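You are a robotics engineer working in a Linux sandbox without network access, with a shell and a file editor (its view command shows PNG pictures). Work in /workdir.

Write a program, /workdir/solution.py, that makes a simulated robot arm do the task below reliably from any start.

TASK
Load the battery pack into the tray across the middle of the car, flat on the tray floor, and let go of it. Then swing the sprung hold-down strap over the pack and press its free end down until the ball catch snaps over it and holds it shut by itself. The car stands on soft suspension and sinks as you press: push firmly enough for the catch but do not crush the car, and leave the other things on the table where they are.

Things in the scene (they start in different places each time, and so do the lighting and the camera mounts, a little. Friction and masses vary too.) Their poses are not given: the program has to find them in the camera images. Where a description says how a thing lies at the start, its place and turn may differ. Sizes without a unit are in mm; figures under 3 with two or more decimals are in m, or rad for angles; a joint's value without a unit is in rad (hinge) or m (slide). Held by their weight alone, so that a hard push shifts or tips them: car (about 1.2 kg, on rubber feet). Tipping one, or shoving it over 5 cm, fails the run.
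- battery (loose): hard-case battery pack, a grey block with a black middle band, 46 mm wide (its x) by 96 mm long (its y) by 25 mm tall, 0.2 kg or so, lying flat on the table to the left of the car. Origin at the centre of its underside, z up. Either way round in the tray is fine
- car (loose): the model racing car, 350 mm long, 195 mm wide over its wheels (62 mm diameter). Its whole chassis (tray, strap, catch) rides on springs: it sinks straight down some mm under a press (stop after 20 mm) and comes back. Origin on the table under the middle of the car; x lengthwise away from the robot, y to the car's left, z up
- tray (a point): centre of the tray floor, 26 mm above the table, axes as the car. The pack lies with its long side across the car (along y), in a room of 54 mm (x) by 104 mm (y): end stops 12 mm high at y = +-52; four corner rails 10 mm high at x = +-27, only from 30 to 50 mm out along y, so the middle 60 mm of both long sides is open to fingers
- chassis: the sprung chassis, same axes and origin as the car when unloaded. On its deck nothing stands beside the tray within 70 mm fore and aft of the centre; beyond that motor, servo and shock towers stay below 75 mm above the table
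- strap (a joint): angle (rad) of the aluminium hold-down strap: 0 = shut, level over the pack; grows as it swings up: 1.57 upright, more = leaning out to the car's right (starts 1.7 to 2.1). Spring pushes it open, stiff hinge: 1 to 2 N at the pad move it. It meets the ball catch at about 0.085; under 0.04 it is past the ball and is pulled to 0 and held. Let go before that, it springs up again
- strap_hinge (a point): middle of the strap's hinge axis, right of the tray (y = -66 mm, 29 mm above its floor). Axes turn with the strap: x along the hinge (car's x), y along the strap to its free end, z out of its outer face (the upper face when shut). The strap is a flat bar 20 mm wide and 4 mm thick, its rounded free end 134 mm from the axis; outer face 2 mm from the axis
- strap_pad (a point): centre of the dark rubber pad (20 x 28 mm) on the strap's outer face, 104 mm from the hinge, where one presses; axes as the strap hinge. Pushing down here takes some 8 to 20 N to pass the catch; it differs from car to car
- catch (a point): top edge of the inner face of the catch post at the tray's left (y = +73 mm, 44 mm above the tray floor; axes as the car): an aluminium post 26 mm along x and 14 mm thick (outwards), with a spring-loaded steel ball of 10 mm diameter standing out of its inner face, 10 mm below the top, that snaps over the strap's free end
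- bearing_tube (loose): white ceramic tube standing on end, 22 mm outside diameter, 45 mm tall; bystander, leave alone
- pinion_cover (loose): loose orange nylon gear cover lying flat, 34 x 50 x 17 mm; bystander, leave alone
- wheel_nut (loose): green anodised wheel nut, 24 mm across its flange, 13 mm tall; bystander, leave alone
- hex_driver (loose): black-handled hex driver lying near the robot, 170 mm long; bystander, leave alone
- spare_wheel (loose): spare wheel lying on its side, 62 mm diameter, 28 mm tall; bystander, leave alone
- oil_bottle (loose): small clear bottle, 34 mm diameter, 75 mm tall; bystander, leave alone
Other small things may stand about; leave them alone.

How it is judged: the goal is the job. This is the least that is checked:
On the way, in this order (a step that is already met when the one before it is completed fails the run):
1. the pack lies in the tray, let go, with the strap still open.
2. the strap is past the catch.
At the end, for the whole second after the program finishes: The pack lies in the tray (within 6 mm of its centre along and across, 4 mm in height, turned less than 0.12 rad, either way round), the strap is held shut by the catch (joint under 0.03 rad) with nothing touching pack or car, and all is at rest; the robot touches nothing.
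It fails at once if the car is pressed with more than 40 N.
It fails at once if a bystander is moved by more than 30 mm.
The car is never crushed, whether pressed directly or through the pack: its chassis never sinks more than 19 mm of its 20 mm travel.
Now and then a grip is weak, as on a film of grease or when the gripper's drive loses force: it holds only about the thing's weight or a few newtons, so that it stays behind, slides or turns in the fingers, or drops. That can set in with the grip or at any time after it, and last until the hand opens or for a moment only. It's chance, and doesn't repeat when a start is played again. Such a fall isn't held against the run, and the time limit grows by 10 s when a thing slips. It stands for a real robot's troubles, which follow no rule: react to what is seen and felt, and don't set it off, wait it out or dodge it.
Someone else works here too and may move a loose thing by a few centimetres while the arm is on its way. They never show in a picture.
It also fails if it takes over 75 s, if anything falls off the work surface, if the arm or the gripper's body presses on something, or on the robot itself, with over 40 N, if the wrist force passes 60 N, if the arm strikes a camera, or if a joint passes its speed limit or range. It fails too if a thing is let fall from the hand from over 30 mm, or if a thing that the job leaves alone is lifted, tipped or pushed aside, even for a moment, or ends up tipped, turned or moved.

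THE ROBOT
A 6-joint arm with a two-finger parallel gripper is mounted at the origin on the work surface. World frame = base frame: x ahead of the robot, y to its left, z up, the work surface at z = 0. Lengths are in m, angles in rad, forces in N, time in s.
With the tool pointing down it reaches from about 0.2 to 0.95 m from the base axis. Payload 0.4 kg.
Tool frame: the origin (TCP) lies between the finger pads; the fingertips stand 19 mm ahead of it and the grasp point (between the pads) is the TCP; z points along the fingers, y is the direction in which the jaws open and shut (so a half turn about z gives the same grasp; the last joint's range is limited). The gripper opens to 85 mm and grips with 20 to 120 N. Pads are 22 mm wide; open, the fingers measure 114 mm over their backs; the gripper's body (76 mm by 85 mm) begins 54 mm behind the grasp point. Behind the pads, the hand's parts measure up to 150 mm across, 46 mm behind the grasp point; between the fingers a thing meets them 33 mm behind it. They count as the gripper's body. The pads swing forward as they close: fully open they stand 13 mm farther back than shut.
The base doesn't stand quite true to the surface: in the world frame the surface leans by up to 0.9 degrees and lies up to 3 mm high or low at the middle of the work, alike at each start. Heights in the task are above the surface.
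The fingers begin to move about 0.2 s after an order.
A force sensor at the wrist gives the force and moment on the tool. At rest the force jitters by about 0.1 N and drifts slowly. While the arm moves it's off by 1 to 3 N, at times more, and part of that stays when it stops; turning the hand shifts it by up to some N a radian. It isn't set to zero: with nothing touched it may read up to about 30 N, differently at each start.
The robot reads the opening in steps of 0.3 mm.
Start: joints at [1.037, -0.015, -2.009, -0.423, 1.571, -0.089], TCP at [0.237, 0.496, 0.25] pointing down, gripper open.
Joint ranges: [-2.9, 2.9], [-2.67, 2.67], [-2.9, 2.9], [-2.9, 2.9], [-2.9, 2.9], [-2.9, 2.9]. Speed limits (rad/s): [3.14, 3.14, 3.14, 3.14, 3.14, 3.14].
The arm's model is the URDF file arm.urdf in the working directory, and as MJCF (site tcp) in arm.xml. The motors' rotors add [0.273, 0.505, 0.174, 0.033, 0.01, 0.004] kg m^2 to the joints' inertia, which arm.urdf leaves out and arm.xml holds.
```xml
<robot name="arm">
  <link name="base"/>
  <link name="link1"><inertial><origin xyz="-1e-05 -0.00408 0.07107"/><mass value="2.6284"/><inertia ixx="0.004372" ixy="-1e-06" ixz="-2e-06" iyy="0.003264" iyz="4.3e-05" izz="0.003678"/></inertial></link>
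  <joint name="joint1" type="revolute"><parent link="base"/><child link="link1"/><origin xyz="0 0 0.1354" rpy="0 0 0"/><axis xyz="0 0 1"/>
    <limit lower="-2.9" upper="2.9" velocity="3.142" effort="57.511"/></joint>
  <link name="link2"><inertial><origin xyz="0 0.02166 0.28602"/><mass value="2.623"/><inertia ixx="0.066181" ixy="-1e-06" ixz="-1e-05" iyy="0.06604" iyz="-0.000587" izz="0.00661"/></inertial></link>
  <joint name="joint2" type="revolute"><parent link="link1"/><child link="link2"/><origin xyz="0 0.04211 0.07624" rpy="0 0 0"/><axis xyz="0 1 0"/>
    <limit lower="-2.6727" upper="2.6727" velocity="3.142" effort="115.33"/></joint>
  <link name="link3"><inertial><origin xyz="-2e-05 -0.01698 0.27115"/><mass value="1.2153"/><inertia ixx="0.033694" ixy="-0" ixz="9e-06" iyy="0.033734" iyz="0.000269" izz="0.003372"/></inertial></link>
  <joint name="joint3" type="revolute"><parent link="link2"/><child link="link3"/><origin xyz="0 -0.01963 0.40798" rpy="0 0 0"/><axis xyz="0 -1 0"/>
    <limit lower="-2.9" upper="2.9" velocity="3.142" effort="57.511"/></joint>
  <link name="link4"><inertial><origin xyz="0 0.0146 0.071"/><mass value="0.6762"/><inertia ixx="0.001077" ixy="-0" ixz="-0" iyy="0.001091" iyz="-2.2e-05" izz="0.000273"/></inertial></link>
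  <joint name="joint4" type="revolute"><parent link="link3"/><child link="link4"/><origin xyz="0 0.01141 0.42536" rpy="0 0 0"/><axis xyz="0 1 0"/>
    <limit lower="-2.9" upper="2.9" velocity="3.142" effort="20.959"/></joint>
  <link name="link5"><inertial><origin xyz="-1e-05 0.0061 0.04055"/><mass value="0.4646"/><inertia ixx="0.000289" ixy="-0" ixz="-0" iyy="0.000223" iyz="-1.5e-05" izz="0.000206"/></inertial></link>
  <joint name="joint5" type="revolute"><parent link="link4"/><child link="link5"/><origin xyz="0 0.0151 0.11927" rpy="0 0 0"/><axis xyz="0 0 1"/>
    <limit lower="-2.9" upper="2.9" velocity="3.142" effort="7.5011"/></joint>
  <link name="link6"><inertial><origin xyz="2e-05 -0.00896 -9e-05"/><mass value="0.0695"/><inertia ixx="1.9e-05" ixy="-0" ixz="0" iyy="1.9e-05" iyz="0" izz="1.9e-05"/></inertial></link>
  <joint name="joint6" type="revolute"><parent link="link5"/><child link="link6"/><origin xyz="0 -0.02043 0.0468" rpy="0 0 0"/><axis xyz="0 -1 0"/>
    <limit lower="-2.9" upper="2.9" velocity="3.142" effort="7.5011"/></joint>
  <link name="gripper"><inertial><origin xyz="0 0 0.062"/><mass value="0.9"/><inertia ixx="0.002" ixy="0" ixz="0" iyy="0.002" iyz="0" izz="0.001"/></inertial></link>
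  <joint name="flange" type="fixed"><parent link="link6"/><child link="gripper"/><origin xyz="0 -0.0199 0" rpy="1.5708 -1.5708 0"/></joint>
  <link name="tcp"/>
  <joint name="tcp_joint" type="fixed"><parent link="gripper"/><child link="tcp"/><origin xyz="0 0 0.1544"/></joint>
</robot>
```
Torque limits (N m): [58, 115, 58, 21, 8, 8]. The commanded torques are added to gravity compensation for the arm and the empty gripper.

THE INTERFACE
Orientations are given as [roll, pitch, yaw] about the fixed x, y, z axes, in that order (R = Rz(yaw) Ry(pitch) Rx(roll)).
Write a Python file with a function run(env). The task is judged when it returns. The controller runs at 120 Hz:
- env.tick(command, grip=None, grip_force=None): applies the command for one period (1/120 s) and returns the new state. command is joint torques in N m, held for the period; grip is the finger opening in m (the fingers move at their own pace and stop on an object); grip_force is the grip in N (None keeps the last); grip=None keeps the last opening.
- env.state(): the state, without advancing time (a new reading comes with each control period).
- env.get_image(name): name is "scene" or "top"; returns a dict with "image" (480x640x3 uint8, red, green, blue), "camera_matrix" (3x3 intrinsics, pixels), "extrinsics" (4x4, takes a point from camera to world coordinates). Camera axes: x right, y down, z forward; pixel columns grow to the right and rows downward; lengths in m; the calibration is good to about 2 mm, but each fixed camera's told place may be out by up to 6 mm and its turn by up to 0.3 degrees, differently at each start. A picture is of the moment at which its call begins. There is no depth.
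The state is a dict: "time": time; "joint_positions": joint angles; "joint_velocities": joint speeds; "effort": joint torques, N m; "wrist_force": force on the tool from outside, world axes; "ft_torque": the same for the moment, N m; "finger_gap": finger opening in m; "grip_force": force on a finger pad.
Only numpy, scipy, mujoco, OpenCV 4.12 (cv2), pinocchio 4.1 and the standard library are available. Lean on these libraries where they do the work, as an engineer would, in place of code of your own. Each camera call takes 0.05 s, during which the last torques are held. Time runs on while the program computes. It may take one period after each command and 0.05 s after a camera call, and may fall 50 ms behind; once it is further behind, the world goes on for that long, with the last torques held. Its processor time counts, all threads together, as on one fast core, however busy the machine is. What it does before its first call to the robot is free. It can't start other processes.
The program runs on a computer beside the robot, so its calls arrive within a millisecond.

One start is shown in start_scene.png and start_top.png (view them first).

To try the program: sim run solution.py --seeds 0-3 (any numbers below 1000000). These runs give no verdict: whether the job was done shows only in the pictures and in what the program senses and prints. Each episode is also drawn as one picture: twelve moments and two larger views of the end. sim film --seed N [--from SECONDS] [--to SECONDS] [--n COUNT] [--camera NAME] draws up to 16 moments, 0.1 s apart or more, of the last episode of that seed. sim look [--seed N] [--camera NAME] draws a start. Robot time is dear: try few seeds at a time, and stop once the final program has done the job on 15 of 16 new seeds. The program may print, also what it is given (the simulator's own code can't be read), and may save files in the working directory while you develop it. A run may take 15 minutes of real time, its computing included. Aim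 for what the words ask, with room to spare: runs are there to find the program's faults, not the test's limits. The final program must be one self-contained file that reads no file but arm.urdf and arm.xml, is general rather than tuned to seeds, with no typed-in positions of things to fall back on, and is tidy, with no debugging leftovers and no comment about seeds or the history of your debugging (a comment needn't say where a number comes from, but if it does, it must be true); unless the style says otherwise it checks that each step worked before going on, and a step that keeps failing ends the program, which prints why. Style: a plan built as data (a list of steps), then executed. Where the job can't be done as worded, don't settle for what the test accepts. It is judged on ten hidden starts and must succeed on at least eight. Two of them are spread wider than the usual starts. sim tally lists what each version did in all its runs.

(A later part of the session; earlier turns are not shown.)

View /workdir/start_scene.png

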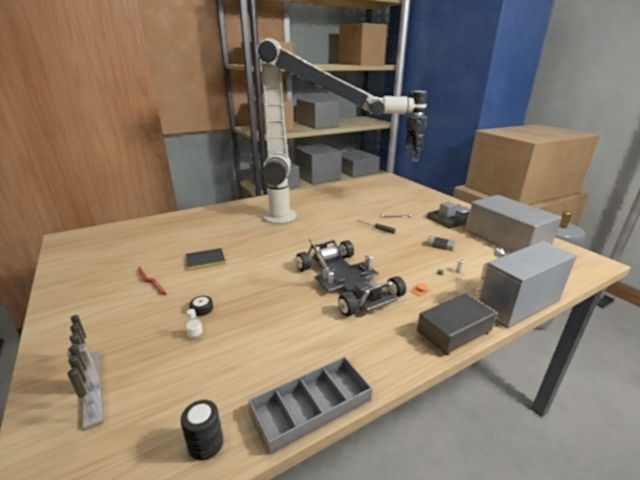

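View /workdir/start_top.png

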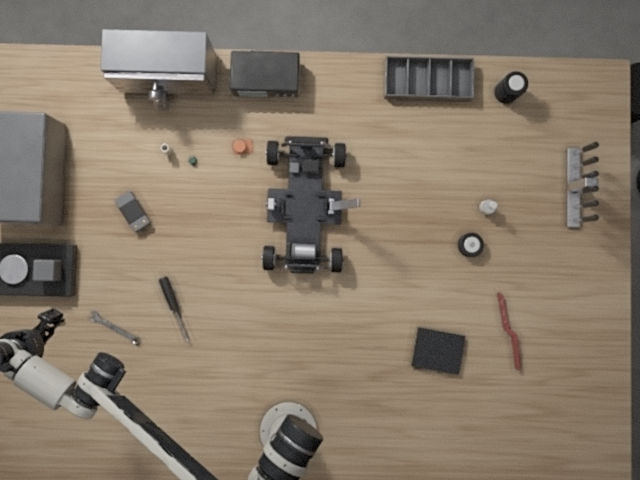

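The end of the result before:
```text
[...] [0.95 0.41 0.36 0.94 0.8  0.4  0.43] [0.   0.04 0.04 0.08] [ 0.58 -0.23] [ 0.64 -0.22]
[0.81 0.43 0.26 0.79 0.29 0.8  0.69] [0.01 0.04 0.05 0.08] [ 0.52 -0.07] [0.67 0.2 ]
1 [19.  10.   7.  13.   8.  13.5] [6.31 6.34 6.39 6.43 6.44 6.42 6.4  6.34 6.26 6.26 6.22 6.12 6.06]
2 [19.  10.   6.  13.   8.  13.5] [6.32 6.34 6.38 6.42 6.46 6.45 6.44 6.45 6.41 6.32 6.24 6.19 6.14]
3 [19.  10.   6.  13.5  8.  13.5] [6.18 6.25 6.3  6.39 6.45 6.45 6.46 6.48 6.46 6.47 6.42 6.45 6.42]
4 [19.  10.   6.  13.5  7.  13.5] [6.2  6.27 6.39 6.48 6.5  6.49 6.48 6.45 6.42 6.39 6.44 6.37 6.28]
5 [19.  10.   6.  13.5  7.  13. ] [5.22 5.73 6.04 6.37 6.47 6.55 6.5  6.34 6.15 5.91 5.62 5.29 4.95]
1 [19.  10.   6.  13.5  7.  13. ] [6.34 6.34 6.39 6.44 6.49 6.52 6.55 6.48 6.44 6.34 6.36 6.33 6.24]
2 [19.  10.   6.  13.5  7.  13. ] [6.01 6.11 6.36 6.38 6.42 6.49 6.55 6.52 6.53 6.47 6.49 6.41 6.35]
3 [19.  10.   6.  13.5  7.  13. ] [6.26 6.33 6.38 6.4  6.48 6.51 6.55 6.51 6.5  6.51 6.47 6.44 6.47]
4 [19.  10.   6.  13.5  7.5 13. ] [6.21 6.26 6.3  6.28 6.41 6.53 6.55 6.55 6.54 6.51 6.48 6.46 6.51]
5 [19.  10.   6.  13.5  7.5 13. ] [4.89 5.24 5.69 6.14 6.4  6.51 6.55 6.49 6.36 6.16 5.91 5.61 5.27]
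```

```bash
cd /workdir; python3 - <<'E'
import re
s=open('dev/vis.py').read()
s=re.sub(r"PADS = .*","PADS = (np.array([0, 0, 1]) * MM, np.array([9.5, 6, 16.3]) * MM)",s,1)
s=re.sub(r"BACKS = .*","BACKS = (np.array([0, 0, -2]) * MM, np.array([7.5, 13, 13.7]) * MM)",s,1)
open('dev/vis.py','w').write(s)
E
cat > dev/d.py <<'E'
from tv import *
d=pickle.load(open(sorted(glob.glob('data/g_*'))[9],'rb'));top=View(d['top'][0],np.eye(4))
F=spot_pack(top)
for s,p in F[:4]: print(s,p[:3,3],yaw_of(p),pack_pattern(top,p),top.sample(p, grid([-15, 15], [-19, 0, 19], [12.5]) * MM),top.sample(p, grid([-16, 0, 16], [-37, 37], [12.5]) * MM))
E
python3 dev/d.py;python3 dev/tv.py | head -9
```

```text
0.9380393 [ 0.53 -0.22  0.01] 0.78 [0.94] (array([[0.37, 0.33, 0.37, 0.37, 0.39, 0.39]], dtype=float32), array([[-0.33, -0.31, -0.36, -0.29, -0.36, -0.36]], dtype=float32)) (array([[-0.01,  0.37,  0.31,  0.35,  0.24,  0.41]], dtype=float32), array([[-0.55, -0.31, -0.26, -0.36, -0.25, -0.35]], dtype=float32))
0.7944579 [ 0.59 -0.19  0.01] 2.6 [0.79] (array([[0.19, 0.36, 0.39, 0.34, 0.37, 0.39]], dtype=float32), array([[-0.26, -0.34, -0.29, -0.34, -0.36, -0.28]], dtype=float32)) (array([[-0.01,  0.38,  0.4 ,  0.38,  0.36,  0.37]], dtype=float32), array([[-0.45, -0.21, -0.32, -0.3 , -0.12, -0.34]], dtype=float32))
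0.7674962 [0.62 0.36 0.01] 1.56 [0.77] (array([[0.69, 0.71, 0.66, 0.71, 0.69, 0.71]], dtype=float32), array([[-0.17, -0.14, -0.12, -0.11, -0.08, -0.09]], dtype=float32)) (array([[1.04, 1.02, 1.02, 1.  , 1.37, 1.01]], dtype=float32), array([[ 0.29, -0.26, -0.05, -0.26,  0.38, -0.18]], dtype=float32))
0.7370899 [ 0.59 -0.18  0.01] 2.08 [0.74] (array([[0.15, 0.36, 0.37, 0.34, 0.38, 0.42]], dtype=float32), array([[-0.29, -0.32, -0.3 , -0.36, -0.35, -0.27]], dtype=float32)) (array([[ 0.4 ,  0.41, -0.03,  0.38,  0.85,  0.38]], dtype=float32), array([[-0.17, -0.29, -0.48, -0.3 , -0.29, -0.36]], dtype=float32))
data/t1_4355138.pkl
[0.45 0.2  0.12] [ 0.   -0.84 -0.54] [0.  1.3] 0.79 [-1.05 -2.1 ] 0.54
[ 0.4  -0.25  0.2 ] [-0.   -0.84 -0.54] [-0.73  2.2 ] 0.69 [-0.58 -1.89] 0.46
data/t1_4442346.pkl
[0.42 0.25 0.14] [ 0.   -0.84 -0.54] [-0.16 -0.49] 0.72 [-0.89 -0.16] 0.54
[0.58 0.16 0.14] [ 0.   -0.84 -0.54] [ 0.08 -0.08] 0.76 [3.1  4.08] 0.38
[0.42 0.14 0.14] [-0.   -0.84 -0.54] [-0.4  -0.08] 0.77 [-0.97 -0.16] 0.59
[0.42 0.2  0.2 ] [-0.    0.84 -0.54] [-0.33 -0.16] 0.67 [-0.81 -0.08] 0.67
[0.58 0.2  0.24] [-0.    0.84 -0.54] [ 0.   -0.25] 0.64 [-1.16 -0.08] 0.62
<stdin>:3: DeprecationWarning: 'count' is passed as positional argument
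<stdin>:4: DeprecationWarning: 'count' is passed as positional argument
```

```bash
cd /workdir; cat > solution.py <<'E'
"""Load the battery pack into the model car's tray and latch the strap over it.

The job is the list PLAN at the end of the file. Poses are 4x4 matrices in the
world frame, in metres; the pack's frame is at the centre of the block.
"""
import itertools
from collections import Counter, deque, namedtuple

import cv2
import mujoco
import numpy as np
from scipy.optimize import least_squares
from scipy.spatial.transform import Rotation

DT = 1 / 120
MM = 1e-3
EX, EY, EZ = np.eye(3)
ORIGIN = np.zeros((1, 3))

# Pack and car.
PACK_HALF = np.array([23, 48, 12.5]) * MM
BAND_HALF = 27 * MM
TRAY_FLOOR = 26 * MM
RAIL_HEIGHT = 10 * MM
HINGE = np.array([0, -66, 55]) * MM
STRAP_LENGTH = 134 * MM
STRAP_FACE = 2 * MM

# Hand. Boxes are (centre, half size) in the tool frame, fingers shut.
TIP_AHEAD = 19 * MM
PAD_HALF_WIDTH = 11 * MM
PADS = np.array([[0, 0, 1], [9.5, 6, 16.3]]) * MM
BACKS = np.array([[0, 0, -2], [7.5, 13, 13.7]]) * MM
LINKS = np.array([[0, 0, -40], [19, 30, 22]]) * MM

# How the job is done.
OPENING = 64 * MM         # clears the pack without reaching its neighbours
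GRIP_FORCE = 70.0
GRASP_ABOVE = 9.5 * MM    # TCP above the pack's centre
CARRY_HEIGHT = 110 * MM   # TCP height at which the pack clears the car
CLEAR_HEIGHT = 235 * MM   # TCP height at which the fingers clear the open strap
PUSH_RADIUS = 114 * MM    # from the hinge to the fingers' leading edge
SWING_FROM, SWING_TO = 2.4, 0.17
TOUCH_FORCE = 3.0
BUMP_FORCE = 8.0
PRESS_FORCE_LIMIT = 27.0
PRESS_DEPTH_LIMIT = 12 * MM


class StepFailed(Exception):
    """A step did not have the effect it should have had."""


def require(condition, complaint):
    if not condition:
        raise StepFailed(complaint)


# ------------------------------------------------------------------ geometry

def frame(position=(0, 0, 0), turn=(0, 0, 0)):
    """Pose(s) from position(s) and rotation vector(s)."""
    position, turn = np.broadcast_arrays(position, turn)
    pose = np.zeros(position.shape[:-1] + (4, 4))
    pose[..., :3, :3] = Rotation.from_rotvec(np.array(turn, float)).as_matrix()
    pose[..., :3, 3] = position
    pose[..., 3, 3] = 1
    return pose


def apply(poses, points):
    return points @ np.swapaxes(poses[..., :3, :3], -1, -2) + poses[..., None, :3, 3]


def grid(*axes):
    return np.stack(np.meshgrid(*axes, indexing="ij"), -1).reshape(-1, len(axes)).astype(float)


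def yaw_of(pose):
    return np.arctan2(pose[1, 0], pose[0, 0])


def half_turn_wrap(angle):
    return (angle + np.pi / 2) % np.pi - np.pi / 2


def difference(start, goal):
    """Shift and rotation vector, in world axes, that take start to goal."""
    turn = Rotation.from_matrix(goal[:3, :3] @ start[:3, :3].T).as_rotvec()
    return goal[:3, 3] - start[:3, 3], turn


def distance(a, b):
    return np.linalg.norm(a[:3, 3] - b[:3, 3])


def placed(pose, position):
    pose = pose.copy()
    pose[..., :3, 3] = position
    return pose


def at_height(pose, height):
    return placed(pose, [*pose[:2, 3], height])


def level_poses(points, yaw):
    return placed(np.tile(frame(turn=yaw * EZ), (len(points), 1, 1)), points)


HALF_TURN = frame(turn=np.pi * EZ)
HAND_DOWN = frame(turn=np.pi / 2 * EZ) @ frame(turn=np.pi * EX)   # jaws along x
GRASP = frame(GRASP_ABOVE * EZ) @ HAND_DOWN                       # tool in pack frame
SEAT = frame((TRAY_FLOOR + PACK_HALF[2]) * EZ)                    # pack in car frame


# ----------------------------------------------------------------------- arm

class Arm:
    """Tracks tool poses with inverse dynamics, friction feedforward and joint PID."""

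    KP = np.array([900.0, 1500, 900, 160, 60, 30])
    KD = np.array([36.0, 65, 28, 4.5, 0.9, 0.1])
    KI = 4 * KP
    COULOMB = np.array([1.1, 3.2, 2.0, 0.58, 0.15, 0.1])
    VISCOUS = np.array([1.2, 2.5, 1.5, 0.55, 0.6, 0.75])
    GEAR_PLAY = np.array([0.004, 0, 0, 0, 0.005, 0.002])
    TORQUE_LIMIT = np.array([57.0, 115, 57, 20, 7.5, 7.5])

    def __init__(self, env):
        self.model = mujoco.MjModel.from_xml_path("arm.xml")
        self.model.opt.gravity[:] = 0
        self.model.opt.disableflags |= mujoco.mjtDisableBit.mjDSBL_CONSTRAINT
        self.data = mujoco.MjData(self.model)
        self.env = env
        self.state = env.state()
        self.q_goal = self.state["joint_positions"].copy()
        self.q_motor = self.q_goal.copy()
        self.v_goal = np.zeros(6)
        self.integral = np.zeros(6)
        self.goal = self.forward(self.q_goal)
        self.opening = self.gap
        self.forces = deque([self.state["wrist_force"]], maxlen=18)
        self.force_zero = self.forces[0]

    @property
    def pose(self):
        return self.forward(self.state["joint_positions"])

    @property
    def gap(self):
        return self.state["finger_gap"]

    @property
    def force(self):
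        return np.mean(list(self.forces)[-4:], axis=0) - self.force_zero

    def forward(self, q):
        self.data.qpos[:] = q
        mujoco.mj_kinematics(self.model, self.data)
        pose = placed(np.eye(4), self.data.site("tcp").xpos)
        pose[:3, :3] = self.data.site("tcp").xmat.reshape(3, 3)
        return pose

    def inverse(self, pose):
        """Joint angles for a pose close to the present goal."""
        q, jacobian = self.q_goal, np.zeros((6, 6))
        for _ in range(2):
            error = np.concatenate(difference(self.forward(q), pose))
            mujoco.mj_comPos(self.model, self.data)
            mujoco.mj_jacSite(self.model, self.data, jacobian[:3], jacobian[3:],
                              self.model.site("tcp").id)
            q = q + np.linalg.solve(jacobian, error)
        return q

    def tick(self, pose=None):
        """Run one control period towards pose, or in place."""
        q = self.q_goal if pose is None else self.inverse(pose)
        v = (q - self.q_goal) / DT
        require(np.all(abs(q) < self.model.jnt_range[:, 1] - 0.05) and abs(v).max() < 2.8,
                "the move would pass a joint's range or speed limit")
        self.goal = self.forward(q)
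        self.data.qvel[:] = v
        self.data.qacc[:] = np.clip((v - self.v_goal) / DT, -12, 12)
        mujoco.mj_inverse(self.model, self.data)
        before = self.state
        error = self.q_goal - self.q_motor
        self.integral = np.clip(self.integral + self.KI * error * DT,
                                -0.3 * self.TORQUE_LIMIT, 0.3 * self.TORQUE_LIMIT)
        torque = (self.data.qfrc_inverse + self.COULOMB * np.tanh(v / 0.005) + self.VISCOUS * v
                  + self.KP * error + self.KD * (self.v_goal - before["joint_velocities"])
                  + self.integral)
        self.q_goal, self.v_goal = q, v
        self.state = now = self.env.tick(np.clip(torque, -self.TORQUE_LIMIT, self.TORQUE_LIMIT),
                                         self.opening, GRIP_FORCE)
        self.forces.append(now["wrist_force"])

        # Stiff feedback on a link that floats in its gear play makes it hunt, so the
        # feedback uses the integrated speed, drawn slowly towards the measured angle.
        elapsed = now["time"] - before["time"]
        travel = elapsed * (now["joint_velocities"] + before["joint_velocities"]) / 2
        slack = np.clip(self.q_motor + travel - now["joint_positions"],
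                        -self.GEAR_PLAY, self.GEAR_PLAY)
        self.q_motor = now["joint_positions"] + slack * np.exp(-elapsed / 0.25)

    def wait(self, seconds):
        for _ in range(round(seconds / DT)):
            self.tick()

    def tare(self):
        self.wait(0.25)
        self.force_zero = np.mean(self.forces, axis=0)

    def set_fingers(self, opening):
        self.opening = opening
        self.wait(0.7)

    def bumped(self):
        return np.linalg.norm(self.force) > BUMP_FORCE

    def follow(self, path, seconds, until=None):
        """Run smoothly along path(0..1). True if until() cut the move short."""
        for u in np.linspace(0, 1, round(seconds / DT) + 1)[1:]:
            self.tick(path(u ** 3 * (10 - 15 * u + 6 * u * u)))
            if until and until():
                return True
        return False

    def move(self, pose, speed=0.35, until=None):
        """Straight move at a mean speed. True if until() cut it short."""
        start = self.goal
        shift, turn = difference(start, pose)
        length = np.linalg.norm(shift)
        seconds = max(length / speed, 1.9 * length ** 0.5, 0.25 + 0.8 * np.linalg.norm(turn))
        return self.follow(lambda u: placed(frame(turn=u * turn) @ start, start[:3, 3] + u * shift),
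                           seconds, until)

    def creep_down(self, lowest, until, speed=14 * MM):
        """Sink steadily. True if until() was met before the TCP reached lowest."""
        while self.goal[2, 3] > lowest:
            self.tick(at_height(self.goal, self.goal[2, 3] - speed * DT))
            if until():
                return True
        return False

    def rise(self, height):
        if self.goal[2, 3] < height - MM:
            self.move(at_height(self.goal, height))


# -------------------------------------------------------------------- vision

class View:
    """One picture as light (bare table = 1) and tint (grey = 0, wood = 1)."""

    def __init__(self, shot, correction):
        self.matrix = shot["camera_matrix"]
        self.pose = shot["extrinsics"] @ correction
        image = shot["image"].astype(np.float32)
        light = image @ np.float32([0.5, 0.4, 0.1])
        tint = cv2.log((image[..., 0] + 25) / (image[..., 2] + 25))
        tint -= np.percentile(tint[::6, ::6], 15)
        table = np.s_[220:380:4, 120:480:4]
        self.features = cv2.merge([light / np.median(light[table]), tint / np.median(tint[table])])

    def project(self, poses, points):
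        to_pixels = self.matrix @ np.linalg.inv(self.pose)[:3] @ poses
        pixels = apply(to_pixels, points)
        return pixels[..., :2] / pixels[..., 2:]

    def sample(self, poses, points):
        """Light and tint, one row per pose, at points given in the poses' frame."""
        pixels = self.project(poses.reshape(-1, 4, 4), points).astype(np.float32)
        values = cv2.remap(self.features, pixels, None, cv2.INTER_CUBIC,
                           borderMode=cv2.BORDER_REPLICATE)
        return values[..., 0].clip(0.02), values[..., 1]

    def eye(self, pose):
        """The camera's place in the frame of pose."""
        return (np.linalg.inv(pose) @ self.pose)[:3, 3]

    def along_ray(self, point, height):
        """The point at the given height that falls on the same pixel as point."""
        ray = point - self.pose[:3, 3]
        return point + ray * (height - point[2]) / ray[2]

    def straddle(self, pose, edges):
        """Points just inside and just outside of edges (start, end, outward).

        The pairs are set a little inward, because blur makes dark things look smaller.
        """
        eye = self.eye(pose)
        start, end, outward = np.transpose(edges, (1, 0, 2))
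        normal = np.cross(end - start, eye - start)
        normal *= (np.sign((normal * outward).sum(1)) / np.linalg.norm(normal, axis=1))[:, None]
        pixel = normal * np.linalg.norm(eye) / self.matrix[0, 0]
        counts = np.ceil(np.linalg.norm(end - start, axis=1) / (4 * MM)).astype(int)
        edge = np.repeat(np.arange(len(counts)), counts)
        share = np.concatenate([(np.arange(n) + 0.5) / n for n in counts])[:, None]
        points = start[edge] + share * (end - start)[edge]
        return np.array([points - 1.15 * pixel[edge], points + 0.45 * pixel[edge]])

    def contrast(self, poses, pairs):
        """Rise in light and in tint from the inner to the outer points."""
        inner, outer = (self.sample(poses, side) for side in pairs)
        return outer[0] - inner[0], outer[1] - inner[1]


def edge_score(contrast):
    """Mean contrast, compressed so that a few strong edges cannot outvote the rest."""
    return (contrast / np.sqrt(abs(contrast) + 0.05)).mean(1)


def box_outline(centre, half, eye):
    """The edges of a box that form its silhouette."""
    edges = []
    for along, a, b in ((EX, EY, EZ), (EY, EZ, EX), (EZ, EX, EY)):
        for first, second in itertools.product((a, -a), (b, -b)):
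            middle = centre + (first + second) * half
            if ((eye - middle) @ first) * ((eye - middle) @ second) < 0:
                edges.append((middle - along * half, middle + along * half, first + second))
    return edges


def clear_of(boxes, pairs, eye):
    """Those pairs whose line of sight meets none of the boxes."""
    for centre, half in boxes:
        reach = np.array([centre - half - eye, centre + half - eye])[:, None] / (pairs[1] - eye)
        pairs = pairs[:, reach.min(0).max(1) > reach.max(0).min(1)]
    return pairs


def search(score, pose, spread, idle, rounds=12, count=160):
    """Cross-entropy search for the best pose near pose; returns (score, pose).

    spread holds three shifts and three turns in the pose's own axes.
    idle() is called between rounds to keep the arm under control.
    """
    random = np.random.default_rng(0)
    mean, covariance = np.zeros(6), np.diag(np.square(spread))
    for _ in range(rounds):
        steps = random.multivariate_normal(mean, covariance, count)
        scores = score(pose @ frame(steps[:, :3], steps[:, 3:]))
        best = steps[np.argsort(-scores)[:16]]
        covariance = 0.15 * covariance + 0.85 * (best - mean).T @ (best - mean) / len(best)
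        mean = best.mean(0)
        idle()
    pose = pose @ frame(mean[:3], mean[3:])
    return score(pose)[0], pose


def best_of(score, poses):
    scores = score(poses)
    return scores.max(), poses[scores.argmax()]


def highest(results):
    return max(results, key=lambda result: result[0])


def grey_spots(top, height, step):
    """Points in the arm's reach, on a level plane, where no wood shows."""
    points = grid(np.arange(0.2, 0.85, step), np.arange(-0.5, 0.6, step), [height])
    for offset in grid([0, -10, 10], [0, -10, 10], [0]) * MM:
        column, row = np.rint(top.project(frame(offset), points)).astype(int).T
        light, tint = top.features[row.clip(0, 479), column.clip(0, 639)].T
        points = points[(light < 0.9) & (tint < 0.6)]
    require(len(points), "nothing shows on the table")
    return points


def find_fingers(view, pose, idle):
    """Score and apparent pose of the shut fingers, which the joints put at pose."""
    eye = view.eye(pose)
    pairs = np.hstack([clear_of([other, LINKS], view.straddle(pose, box_outline(*box, eye)), eye)
                       for box, other in ((PADS, BACKS), (BACKS, PADS))])
    pixel = np.linalg.norm(eye) / view.matrix[0, 0]
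    for reach in (7 * pixel, 0.8 * pixel):
        steps = np.linspace(-reach, reach, 21)
        score, pose = best_of(lambda poses: edge_score(view.contrast(poses, pairs)[0]),
                              frame(grid(steps, steps, [0]) @ view.pose[:3, :3].T) @ pose)
        idle()
    return score, pose


def fit_camera(view, actual, apparent):
    """The likeliest change of camera pose that explains where the points appear.

    Returns it with each point's remaining error in pixels.
    """
    mount_error = np.array([3 * MM] * 3 + [0.0026] * 3)
    pixels = view.project(np.eye(4), apparent)

    def correction(x):
        return frame(*np.split(x * mount_error, 2))

    def errors(x):
        world = view.pose @ np.linalg.inv(view.pose @ correction(x))
        return view.project(world, actual) - pixels

    x = least_squares(lambda x: np.r_[errors(x).ravel() / 0.2, x], np.zeros(6)).x
    return correction(x), np.linalg.norm(errors(x), axis=1)


def car_edges(eye):
    """Outline of the deck around the tray and of the four tyres."""
    deck = (((42, 48, 25), (42, 88, 25), EX),
            ((20, 91, 25), (40, 91, 25), EY),
            ((48, 42, 25), (84, 42, 25), EY))
    edges = []
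    for mirror in grid([1, -1], [1, -1], [1]) * MM:
        edges += list(np.array(deck) * mirror)
        hub = (130, 84, 31) * mirror
        across = np.cross(EY, eye - hub)
        across /= np.linalg.norm(across)
        towards = np.cross(across, EY)
        for side in (1, -1):
            tread = hub + side * 31 * MM * across
            edges.append((tread - 10 * MM * EY, tread + 10 * MM * EY, side * across))
            radius = -30 * MM * np.sign(side * (eye - hub)[1])
            rim = [hub + side * 13 * MM * EY + radius * (np.cos(t) * towards + np.sin(t) * across)
                   for t in np.linspace(-1, 1, 5)]
            edges += [(a, b, side * EY) for a, b in zip(rim, rim[1:])]
    return edges


def car_score(view, pose):
    pairs = view.straddle(pose, car_edges(view.eye(pose)))
    return lambda poses: edge_score(view.contrast(poses, pairs)[0])


def spot_car(top, points, yaws, idle):
    """Rough pose of the car: its deck and tyres show grey, with wood between them."""
    grey = np.vstack([grid([-150, -110, 110, 150], [-84, 84], [45]),
                      grid([-70, -35, 35, 70, 140], [-33, 33], [26]),
                      grid([-33, 33], [-82, 82], [26])]) * MM
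    wood = np.vstack([grid([-88, -53, 53, 88], [-85, -53, 53, 85], [26]),
                      grid([-130, 130], [-110, 110], [26]),
                      grid([-172, 172], [-84, 84], [26])]) * MM

    def pattern(poses):
        return (top.sample(poses, wood)[1].clip(0, 1).mean(1)
                - top.sample(poses, grey)[1].clip(0, 1).mean(1))

    found = []
    for yaw in yaws:
        found.append(best_of(pattern, level_poses(points, yaw)))
        idle()
    return highest(found)[1]


def spot_pack(top, idle):
    """Rough poses for the pack, likeliest first: a dark band between two grey ends."""
    band = grid([-15, 15], [-19, 0, 19], [12.5]) * MM
    ends = grid([-16, 0, 16], [-37, 37], [12.5]) * MM
    around = np.vstack([grid([-34, 34], [-38, 38], [6]), grid([-17, 17], [-58, 58], [6])]) * MM

    def pattern(poses):
        band_light, band_tint = top.sample(poses, band)
        end_light, end_tint = top.sample(poses, ends)
        around_light, around_tint = top.sample(poses, around)
        grey = end_light.min(1)
        banded = np.tanh(4 * (1 - band_light.max(1) / grey)).clip(0)
        bounded = np.maximum(2.5 * (around_tint - 0.3), 4 * (1 - around_light / grey[:, None]))
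        wooden = (np.hstack([band_tint, end_tint]) - 0.4).clip(0).mean(1)
        return banded * bounded.clip(0, 1).mean(1) - 4 * wooden - np.ptp(band_light, axis=1)

    points = grey_spots(top, 2 * PACK_HALF[2], 5 * MM) - PACK_HALF[2] * EZ
    found = []
    for yaw in np.linspace(0, np.pi, 24, endpoint=False):
        found.append(best_of(pattern, level_poses(points, yaw)))
        idle()
    return [pose for score, pose in sorted(found, key=lambda f: -f[0]) if score > 0.2]


def pack_score(view, pose, hidden=()):
    """Scores poses near pose by the edges of the pack's band and of its outline."""
    eye = view.eye(pose)
    edges = []
    for (face, along), out in itertools.product(((EZ, EX), (EX, EZ), (-EX, EZ)), (EY, -EY)):
        if face[2] or eye @ face > 0.3 * np.linalg.norm(eye):
            middle, half = face * PACK_HALF + out * BAND_HALF, 0.85 * along * PACK_HALF
            edges.append((middle - half, middle + half, out))
    band = clear_of(hidden, view.straddle(pose, edges), eye)
    outline = clear_of(hidden, view.straddle(pose, box_outline(0, PACK_HALF, eye)), eye)

    def score(poses):
        light, tint = view.contrast(poses, outline)
        return (edge_score(view.contrast(poses, band)[0])
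                + edge_score(np.hypot(light, 0.5 * tint.clip(0))))

    return score


class Eyes:
    """Locates things with the two cameras while the arm holds still."""

    def __init__(self, env, arm):
        self.env, self.arm = env, arm
        self.corrections = {"top": np.eye(4), "scene": np.eye(4)}
        self.views = {}

    def look(self):
        self.arm.wait(0.15)
        for name, correction in self.corrections.items():
            self.views[name] = View(self.env.get_image(name), correction)
            self.arm.wait(0.05)

    def with_height(self, make_score, pose, heights):
        """Slide pose along the top camera's ray to where the scene camera sees it."""
        top, scene = self.views.values()
        poses = np.array([placed(pose, top.along_ray(pose[:3, 3], z)) for z in heights])
        return best_of(make_score(scene, pose), poses)[1]

    def car(self, near=None):
        """The car's pose, searched for everywhere or around its last known pose."""
        top, idle = self.views["top"], self.arm.tick
        if near is None:
            points = grey_spots(top, TRAY_FLOOR, 8 * MM) - TRAY_FLOOR * EZ
            yaws = np.arange(-1.2, 1.2, 0.06)
        else:
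            steps = np.arange(-72, 73, 6) * MM
            points = near[:3, 3] + grid(steps, steps, [0])
            yaws = yaw_of(near) + np.arange(-0.4, 0.41, 0.05)
        pose = spot_car(top, points, yaws, idle)
        score, pose = search(car_score(top, pose), pose, [4 * MM, 4 * MM, 0, 0, 0, 0.03], idle)
        require(score > 0.15, "the car is not to be seen")
        return pose

    def pack(self, car):
        """Pose of the pack, lying on the table or anywhere on the car."""
        (top, scene), idle = self.views.values(), self.arm.tick
        fits = [search(pack_score(top, pose), pose, [3 * MM, 3 * MM, 0, 0, 0, 0.1], idle)
                for pose in spot_pack(top, idle)[:3]]
        require(fits and highest(fits)[0] > 0.4, "the pack is not to be seen lying face up")
        pose = highest(fits)[1]
        x, y, _ = (np.linalg.inv(car) @ pose)[:3, 3]
        if abs(x) > 0.22 or abs(y) > 0.15:
            pose = self.with_height(pack_score, pose, PACK_HALF[2] + np.arange(-9, 9, 0.25) * MM)
            return search(pack_score(top, pose), pose, [MM, MM, 0, 0, 0, 0.02], idle)[1]
        fits = []
        for lift in (0, TRAY_FLOOR, TRAY_FLOOR + 14 * MM, TRAY_FLOOR + 32 * MM):
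            start = placed(pose, top.along_ray(pose[:3, 3], car[2, 3] + PACK_HALF[2] + lift))
            above, aside = pack_score(top, start), pack_score(scene, start)
            fits.append(search(lambda poses: above(poses) + aside(poses), start,
                               [1.5 * MM, 1.5 * MM, 5 * MM, 0.15, 0.12, 0.03], idle, rounds=18))
        return highest(fits)[1]

    def held_pack(self, expected):
        """Pose of the pack in the fingers, where it can have slid and turned."""
        scene, idle = self.views["scene"], self.arm.tick
        fingers = np.array([[[x, 0, 23], [7, 13, 30]] for x in (-30, 30)]) * MM
        score = pack_score(scene, expected, fingers)
        unmoved = search(score, expected, [0, MM, MM, 0, 0, 0], idle, rounds=5)
        moved = search(score, expected, [0, 9 * MM, 6 * MM, 0.25, 0, 0], idle, count=500)
        if moved[0] > 1.15 * unmoved[0]:
            return moved[1]
        return unmoved[1] if distance(unmoved[1], expected) > 3.5 * MM else expected


# ------------------------------------------------------------------- the job

class Job:
    """What is known about the scene, and the actions that the plan is made of."""

    def __init__(self, env):
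        self.arm = Arm(env)
        self.eyes = Eyes(env, self.arm)
        self.home = self.arm.goal
        self.car = None
        self.pack = None           # where the pack was last seen lying
        self.free_spot = None      # where it first lay: a clear place to set it down
        self.hold = GRASP          # the tool in the frame of the held pack
        self.ball_height = None    # TCP height at which the strap met the ball

    def survey(self):
        self.eyes.look()
        self.car = self.eyes.car()
        self.pack = self.free_spot = self.eyes.pack(self.car)

    def bare_spots(self):
        """Places left of the car where both cameras see the fingers against wood."""
        points = grid(np.arange(0.38, 0.69, 0.01), np.arange(-0.3, 0.3, 0.01), [0.125])
        points = points[apply(np.linalg.inv(self.car), points)[:, 1] > 0.08]
        steps = np.arange(-24, 25, 8) * MM
        for view in self.eyes.views.values():
            patch = grid(steps, steps, [0]) @ view.pose[:3, :3].T
            light, tint = view.sample(frame(points), patch)
            points = points[(light.min(1) > 0.55) & (tint.min(1) > 0.55)]
            require(len(points), "there is no bare table to see the fingers against")
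            self.arm.tick()
        return points

    def calibrate(self):
        """Correct both cameras' poses by showing them the fingers near pack and car."""
        arm, eyes = self.arm, self.eyes
        arm.opening = 0.0
        spots = self.bare_spots()
        wishes = [self.pack[:3, 3], *apply(self.car, grid([0.06, -0.06], [0.1], [0]))]
        sightings = {name: [] for name in eyes.views}
        for wish in wishes * 2:
            require(len(spots), "there is no bare table to see the fingers against")
            spot = spots[np.linalg.norm(spots - wish, axis=1).argmin()]
            spots = spots[np.linalg.norm(spots - spot, axis=1) > 40 * MM]
            arm.move(frame(spot, -1.0 * EX) @ HAND_DOWN)
            arm.wait(0.25)
            for name, correction in eyes.corrections.items():
                actual = arm.pose
                view = View(eyes.env.get_image(name), correction)
                score, apparent = find_fingers(view, actual, arm.tick)
                if score > 0.35:
                    sightings[name].append((actual[:3, 3], apparent[:3, 3]))
                arm.wait(0.05)
            fits = {name: self.agreeing_fit(eyes.views[name], seen)
                    for name, seen in sightings.items()}
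            if all(fit is not None for fit in fits.values()):
                eyes.corrections = fits
                return
        raise StepFailed("the sightings of the fingers do not agree")

    def agreeing_fit(self, view, sightings):
        """Camera correction backed by three or more of the sightings, or None."""
        while len(sightings) >= 3:
            correction, errors = fit_camera(view, *np.transpose(sightings, (1, 0, 2)))
            self.arm.tick()
            if errors.max() < 0.9:
                return correction
            sightings = np.delete(sightings, errors.argmax(), axis=0)
        return None

    def locate_pack(self):
        """Look for the pack, and take it the way round that suits the wrist."""
        self.eyes.look()
        pack = self.eyes.pack(self.car)
        facing_out = (pack @ GRASP)[:2, 0] @ pack[:2, 3] > 0
        self.pack = pack if facing_out else pack @ HALF_TURN

    def pack_near_car(self):
        return (np.linalg.inv(self.car) @ self.pack)[1, 3] < 0.15

    def approach_pack(self):
        """Stop just beside the top camera's line of sight and look again."""
        for _ in range(3):
            before = self.pack
            height = CLEAR_HEIGHT if self.pack_near_car() else CARRY_HEIGHT
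            knuckles = self.eyes.views["top"].along_ray(before[:3, 3] + 0.115 * EY, height + 0.05)
            level = frame(knuckles, yaw_of(before) * EZ) @ HAND_DOWN
            if level[:2, 0] @ before[:2, 3] < 0:
                level = level @ HALF_TURN
            self.arm.opening = OPENING
            self.arm.rise(height)
            self.arm.move(at_height(level, height))
            self.locate_pack()
            if distance(before, self.pack) < 20 * MM:
                return
        raise StepFailed("the pack does not stay where it was seen")

    def grasp_pack(self):
        arm = self.arm
        if not self.pack_near_car():
            self.car = self.eyes.with_height(car_score, self.eyes.car(self.car),
                                             np.arange(-10, 10, 0.25) * MM)
        grasp = self.pack @ GRASP
        if grasp[:3, 0] @ arm.goal[:3, 0] < 0:
            grasp = grasp @ HALF_TURN
        arm.move(at_height(grasp, arm.goal[2, 3] - 15 * MM))
        arm.tare()
        blocked = arm.move(grasp, speed=0.07, until=arm.bumped)
        require(not blocked, "the fingers met something on the way down")
        arm.set_fingers(0.0)
        self.require_held()
        arm.rise(CARRY_HEIGHT)
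        self.require_held()

    def require_held(self):
        require(abs(self.arm.gap - 2 * PACK_HALF[0]) < 4 * MM, "the pack is not in the fingers")

    def tray_pose(self, offset):
        """Tool pose that puts the held pack at offset from its seat, the nearer way round."""
        options = [self.car @ frame(offset) @ SEAT @ turn @ self.hold
                   for turn in (np.eye(4), HALF_TURN)]
        return max(options, key=lambda pose: pose[:3, 0] @ self.arm.goal[:3, 0])

    def carry_pack(self):
        """Bring the pack over the tray, then look again at the car and at the grip."""
        arm = self.arm
        self.hold = GRASP
        arm.move(at_height(self.tray_pose(0 * EZ), CARRY_HEIGHT), speed=0.25)
        self.eyes.look()
        self.require_held()
        hand = arm.pose
        self.car = self.eyes.car(self.car)
        self.hold = np.linalg.inv(self.eyes.held_pack(hand @ np.linalg.inv(GRASP))) @ hand
        slid, turned = map(np.linalg.norm, difference(GRASP, self.hold))
        require(slid < 13 * MM and turned < 0.15, "the pack has slipped in the fingers")

    def seat_pack(self):
        """Lower the pack until it bears; if that is on a rail, try close by."""
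        arm = self.arm
        arm.move(at_height(self.tray_pose(0 * EZ), CARRY_HEIGHT))
        arm.tare()
        for offset in sorted(grid([0, -4, 4], [0, -4, 4], [16]) * MM, key=np.linalg.norm):
            blocked = arm.move(self.tray_pose(offset), speed=0.06, until=arm.bumped)
            require(not blocked, "the pack met something above the tray")
            arm.tare()
            above, floor = arm.goal, self.tray_pose(0 * EZ)[2, 3]
            touched = arm.creep_down(floor - 9 * MM, lambda: arm.force[2] > TOUCH_FORCE)
            self.require_held()
            if not touched or arm.pose[2, 3] - floor < 0.4 * RAIL_HEIGHT:
                return
            arm.move(above)
        raise StepFailed("the pack does not go down between the rails")

    def strap_pose(self, angle):
        """Tool pose at which the shut fingers hold the strap at angle."""
        reach = STRAP_LENGTH if angle > np.pi / 2 else PUSH_RADIUS
        touch = apply(frame(HINGE, angle * EX), np.array([[0, reach, STRAP_FACE]]))[0]
        tool = touch + (0, -PAD_HALF_WIDTH, TIP_AHEAD + PUSH_RADIUS - reach)
        pose = self.car @ frame(tool) @ HAND_DOWN
        return pose if pose[:3, 0] @ self.arm.goal[:3, 0] > 0 else pose @ HALF_TURN

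    def go_beside_strap(self):
        self.arm.rise(CLEAR_HEIGHT)
        self.arm.opening = 0.0
        self.arm.move(at_height(self.strap_pose(SWING_FROM), CLEAR_HEIGHT))

    def release_pack(self):
        self.arm.set_fingers(OPENING)
        require(self.arm.gap > OPENING - 5 * MM, "the fingers did not open")
        self.go_beside_strap()

    def pack_is_seated(self):
        error = np.linalg.inv(self.car @ SEAT) @ self.pack
        return (np.all(abs(error[:3, 3]) < np.array([5.5, 5.5, 4]) * MM)
                and abs(half_turn_wrap(yaw_of(error))) < 0.11)

    def check_pack(self):
        self.locate_pack()
        self.car = self.eyes.car(self.car)
        require(self.pack_is_seated(), "the pack does not lie flat in the tray")

    def swing_strap(self):
        arm = self.arm
        self.go_beside_strap()
        arm.tare()
        blocked = (arm.move(self.strap_pose(SWING_FROM), speed=0.1, until=arm.bumped)
                   or arm.follow(lambda u: self.strap_pose(SWING_FROM + u * (SWING_TO - SWING_FROM)),
                                 3.5, until=arm.bumped))
        require(not blocked, "the strap does not swing freely")

    def press_strap(self):
        """Press until the force falls away as the strap passes the ball."""
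        arm = self.arm
        shut = self.strap_pose(0)[2, 3]
        require(arm.creep_down(shut - 3 * MM, lambda: arm.force[2] > 5),
                "the strap is not under the fingers")
        self.ball_height = arm.pose[2, 3]
        peak = 0.0

        def snapped_or_at_limit():
            nonlocal peak
            peak = max(peak, arm.force[2])
            return arm.force[2] < 0.6 * peak or peak > PRESS_FORCE_LIMIT

        arm.creep_down(shut - PRESS_DEPTH_LIMIT, snapped_or_at_limit, speed=10 * MM)
        arm.wait(0.15)
        arm.move(at_height(arm.goal, shut + 18 * MM), speed=0.03)

    def check_strap(self):
        """Feel for the strap again: latched, it lies well below where it met the ball."""
        arm = self.arm
        arm.wait(0.2)
        felt = arm.creep_down(self.strap_pose(0)[2, 3] - 9 * MM, lambda: arm.force[2] > 5)
        require(felt and arm.pose[2, 3] < self.ball_height - 4 * MM, "the catch did not take hold")

    def withdraw(self):
        self.arm.rise(CLEAR_HEIGHT)

    def pause(self):
        self.arm.wait(0.3)

    def return_home(self):
        self.arm.rise(CLEAR_HEIGHT)
        self.arm.move(self.home, speed=0.4)
        self.eyes.look()

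    def give_up_grip(self):
        """Set the pack down if it is held, and clear the view."""
        arm = self.arm
        if arm.opening == 0 and arm.gap > 15 * MM:
            arm.rise(CARRY_HEIGHT)
            spot = self.free_spot @ GRASP
            if spot[:3, 0] @ arm.goal[:3, 0] < 0:
                spot = spot @ HALF_TURN
            arm.move(at_height(spot, CARRY_HEIGHT), speed=0.25)
            arm.tare()
            arm.creep_down(spot[2, 3] - 5 * MM, arm.bumped, speed=35 * MM)
        arm.set_fingers(OPENING)
        self.return_home()
        self.car = self.eyes.car(self.car)
        self.locate_pack()

    def leave_strap(self):
        self.go_beside_strap()


# After a failure, recover() runs and the plan goes on from the step named in resume.
Step = namedtuple("Step", "name action recover resume tries")

PLAN = [
    Step("survey", Job.survey, Job.pause, "survey", 3),
    Step("calibrate", Job.calibrate, Job.return_home, "survey", 2),
    Step("approach pack", Job.approach_pack, Job.give_up_grip, "approach pack", 3),
    Step("grasp pack", Job.grasp_pack, Job.give_up_grip, "approach pack", 4),
    Step("carry pack", Job.carry_pack, Job.give_up_grip, "approach pack", 3),
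    Step("seat pack", Job.seat_pack, Job.give_up_grip, "approach pack", 3),
    Step("release pack", Job.release_pack, Job.pause, "release pack", 3),
    Step("check pack", Job.check_pack, Job.give_up_grip, "approach pack", 3),
    Step("swing strap", Job.swing_strap, Job.leave_strap, "check pack", 3),
    Step("press strap", Job.press_strap, Job.leave_strap, "check pack", 3),
    Step("check strap", Job.check_strap, Job.leave_strap, "check pack", 2),
    Step("withdraw", Job.withdraw, Job.pause, "withdraw", 1),
]


def execute(plan, job):
    names = [step.name for step in plan]
    failures = Counter()
    index = 0
    while index < len(plan):
        step = plan[index]
        try:
            step.action(job)
            index += 1
        except StepFailed as failure:
            failures[step.name] += 1
            require(failures[step.name] < step.tries, f"'{step.name}' keeps failing: {failure}")
            print(f"'{step.name}' failed: {failure}; trying again")
            step.recover(job)
            index = names.index(step.resume)


def run(env):
    cv2.setNumThreads(1)
    job = Job(env)
    try:
        execute(PLAN, job)
        print("Done: the pack is in the tray and the strap is latched")
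    except StepFailed as failure:
        print(f"Stopped: {failure}")
E
cat > dev/hooks.py <<'E'

import pickle as _pk, traceback as _tb
np.set_printoptions(precision=1,suppress=True,linewidth=170)
_run=run; _D=dict(log=[],shots=[],marks=[]); _J=[None]; _cur=['']; _T=[]
_tick=Arm.tick
def _t(self,pose=None):
    _tick(self,pose); s=self.state
    _D['log'].append(np.r_[s['time'],self.goal[:3,3],self.pose[:3,3],s['wrist_force']-self.force_zero,s['ft_torque'],s['finger_gap'],s['grip_force'],self.opening])
Arm.tick=_t
_vi=View.__init__
def _v(self,shot,c):
    _vi(self,shot,c); j=_J[0]
    _D['shots'].append(dict(shot=shot,corr=c,t=j.arm.state['time'],hand=j.arm.pose,step=_cur[0],car=j.car,pack=j.pack))
View.__init__=_v
def _rel(a,b):
    e=np.linalg.inv(a)@b
    if e[0,0]<0: e=e@HALF_TURN
    return '%s mm %s deg'%(e[:3,3]*1e3,np.degrees(Rotation.from_matrix(e[:3,:3]).as_rotvec()))
_fc=fit_camera
def fit_camera(v,a,b):
    r=_fc(v,a,b); _T.append('cal%s'%r[1]); return r
def _wrap(st):
    def f(job):
        _J[0]=job;_cur[0]=st.name; c0,p0=job.car,job.pack; n=len(_D['log'])
        _D['marks'].append((st.name,job.arm.state['time']))
        try: return st.action(job)
        finally:
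            a=job.arm; o=list(_T); _T.clear()
            if c0 is not None and distance(c0,job.car)>(.015 if st.name[:5] in('grasp','appro','calib') else .001): o.append('CAR '+_rel(c0,job.car))
            if st.name=='approach pack': o.append('pack %s d=%.0f'%(job.pack[:3,3]*1e3,distance(p0,job.pack)*1e3))
            if st.name=='carry pack' and distance(GRASP,job.hold)>1e-5: o.append('HOLD '+_rel(GRASP,job.hold))
            if st.name=='seat pack': o.append('car %s dz %.1f'%(job.car[:3,3]*1e3,(a.pose[2,3]-job.tray_pose(0*EZ)[2,3])*1e3))
            if st.name=='check pack': o.append(_rel(job.car@SEAT,job.pack))
            if st.name in('press strap','check strap') and job.ball_height:
                L=np.array(_D['log'][n:]); z=job.strap_pose(0)[2,3]
                o.append('ball %.1f low %.1f peak %.1f'%((job.ball_height-z)*1e3,(L[:,6].min()-z)*1e3,L[:,9].max()))
            if o: print('%.1f'%a.state['time'],st.name,*o)
    return st._replace(action=f)
PLAN=[_wrap(s) for s in PLAN]
def run(env):
    try: _run(env)
    except Exception: print(_tb.format_exc()[-900:])
    finally:
        k=int(abs(_D['shots'][0]['shot']['extrinsics'][0,3])*1e7); L=np.array(_D['log'])
        print('id',k,'t %.1f maxdt %.3f'%(L[-1,0],np.diff(L[:,0]).max())); _D['log']=L
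        _pk.dump(_D,open(f'data/r_{k}.pkl','wb'))
E
cat > dev/go.sh <<'E'
cd /workdir; cat solution.py dev/hooks.py $2 > dev/run.py; sim run dev/run.py --seeds $1 | sed 's/(forces smoothed.*limit)//'
E
time bash dev/go.sh 0-1
```

```text
seed 0: ran (50.93 s)
  peaks : {'wrist_N': 23.35, 'joint_speed': 0.48}
  printed:
    5.8 calibrate cal[0.1 0.  0.1] cal[0.3 0.1 0.1]
    8.1 approach pack pack [528.1 348.6  15. ] d=8
    'grasp pack' failed: the pack is not in the fingers; trying again
    17.4 approach pack pack [527.4 348.2  14.5] d=0
    'grasp pack' failed: the pack is not in the fingers; trying again
    26.7 approach pack pack [526.4 347.9  14.2] d=0
    35.5 seat pack car [ 616.3 -177.8    0. ] dz -0.0
    39.5 check pack [-0.  -0.5  2.7] mm [ 0.9  0.5 -0.2] deg
    47.1 press strap ball 6.3 low -4.2 peak 19.9
    48.9 check strap ball 6.3 low -2.3 peak 5.6
    Done: the pack is in the tray and the strap is latched
    id 4516133 t 49.6 maxdt 0.058
seed 1: ran (32.52 s)
  peaks : {'wrist_N': 30.66, 'joint_speed': 0.65}
  printed:
    5.4 calibrate cal[0.1 0.1 0.2] cal[0.2 0.1 0.1]
    8.7 approach pack pack [502.2 178.1  15.5] d=15
    14.2 carry pack HOLD [ 2.5 -0.  -2.6] mm [0. 0. 0.] deg
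    17.0 seat pack car [ 646. -141.   -1.] dz -0.7
    21.0 check pack [ 1.9 -2.8  1.5] mm [-2.3 -1.1  0.5] deg
    28.8 press strap ball 7.6 low -5.5 peak 26.0
    30.4 check strap ball 7.6 low -1.5 peak 5.3
    Done: the pack is in the tray and the strap is latched
    id 4344097 t 31.2 maxdt 0.058
seed 0 drawn, picture: /workdir/pics/film_18_0.png
seed 1 drawn, picture: /workdir/pics/film_18_1.png
2 run

real	1m30.323s
user	0m0.030s
sys	0m0.008s
```

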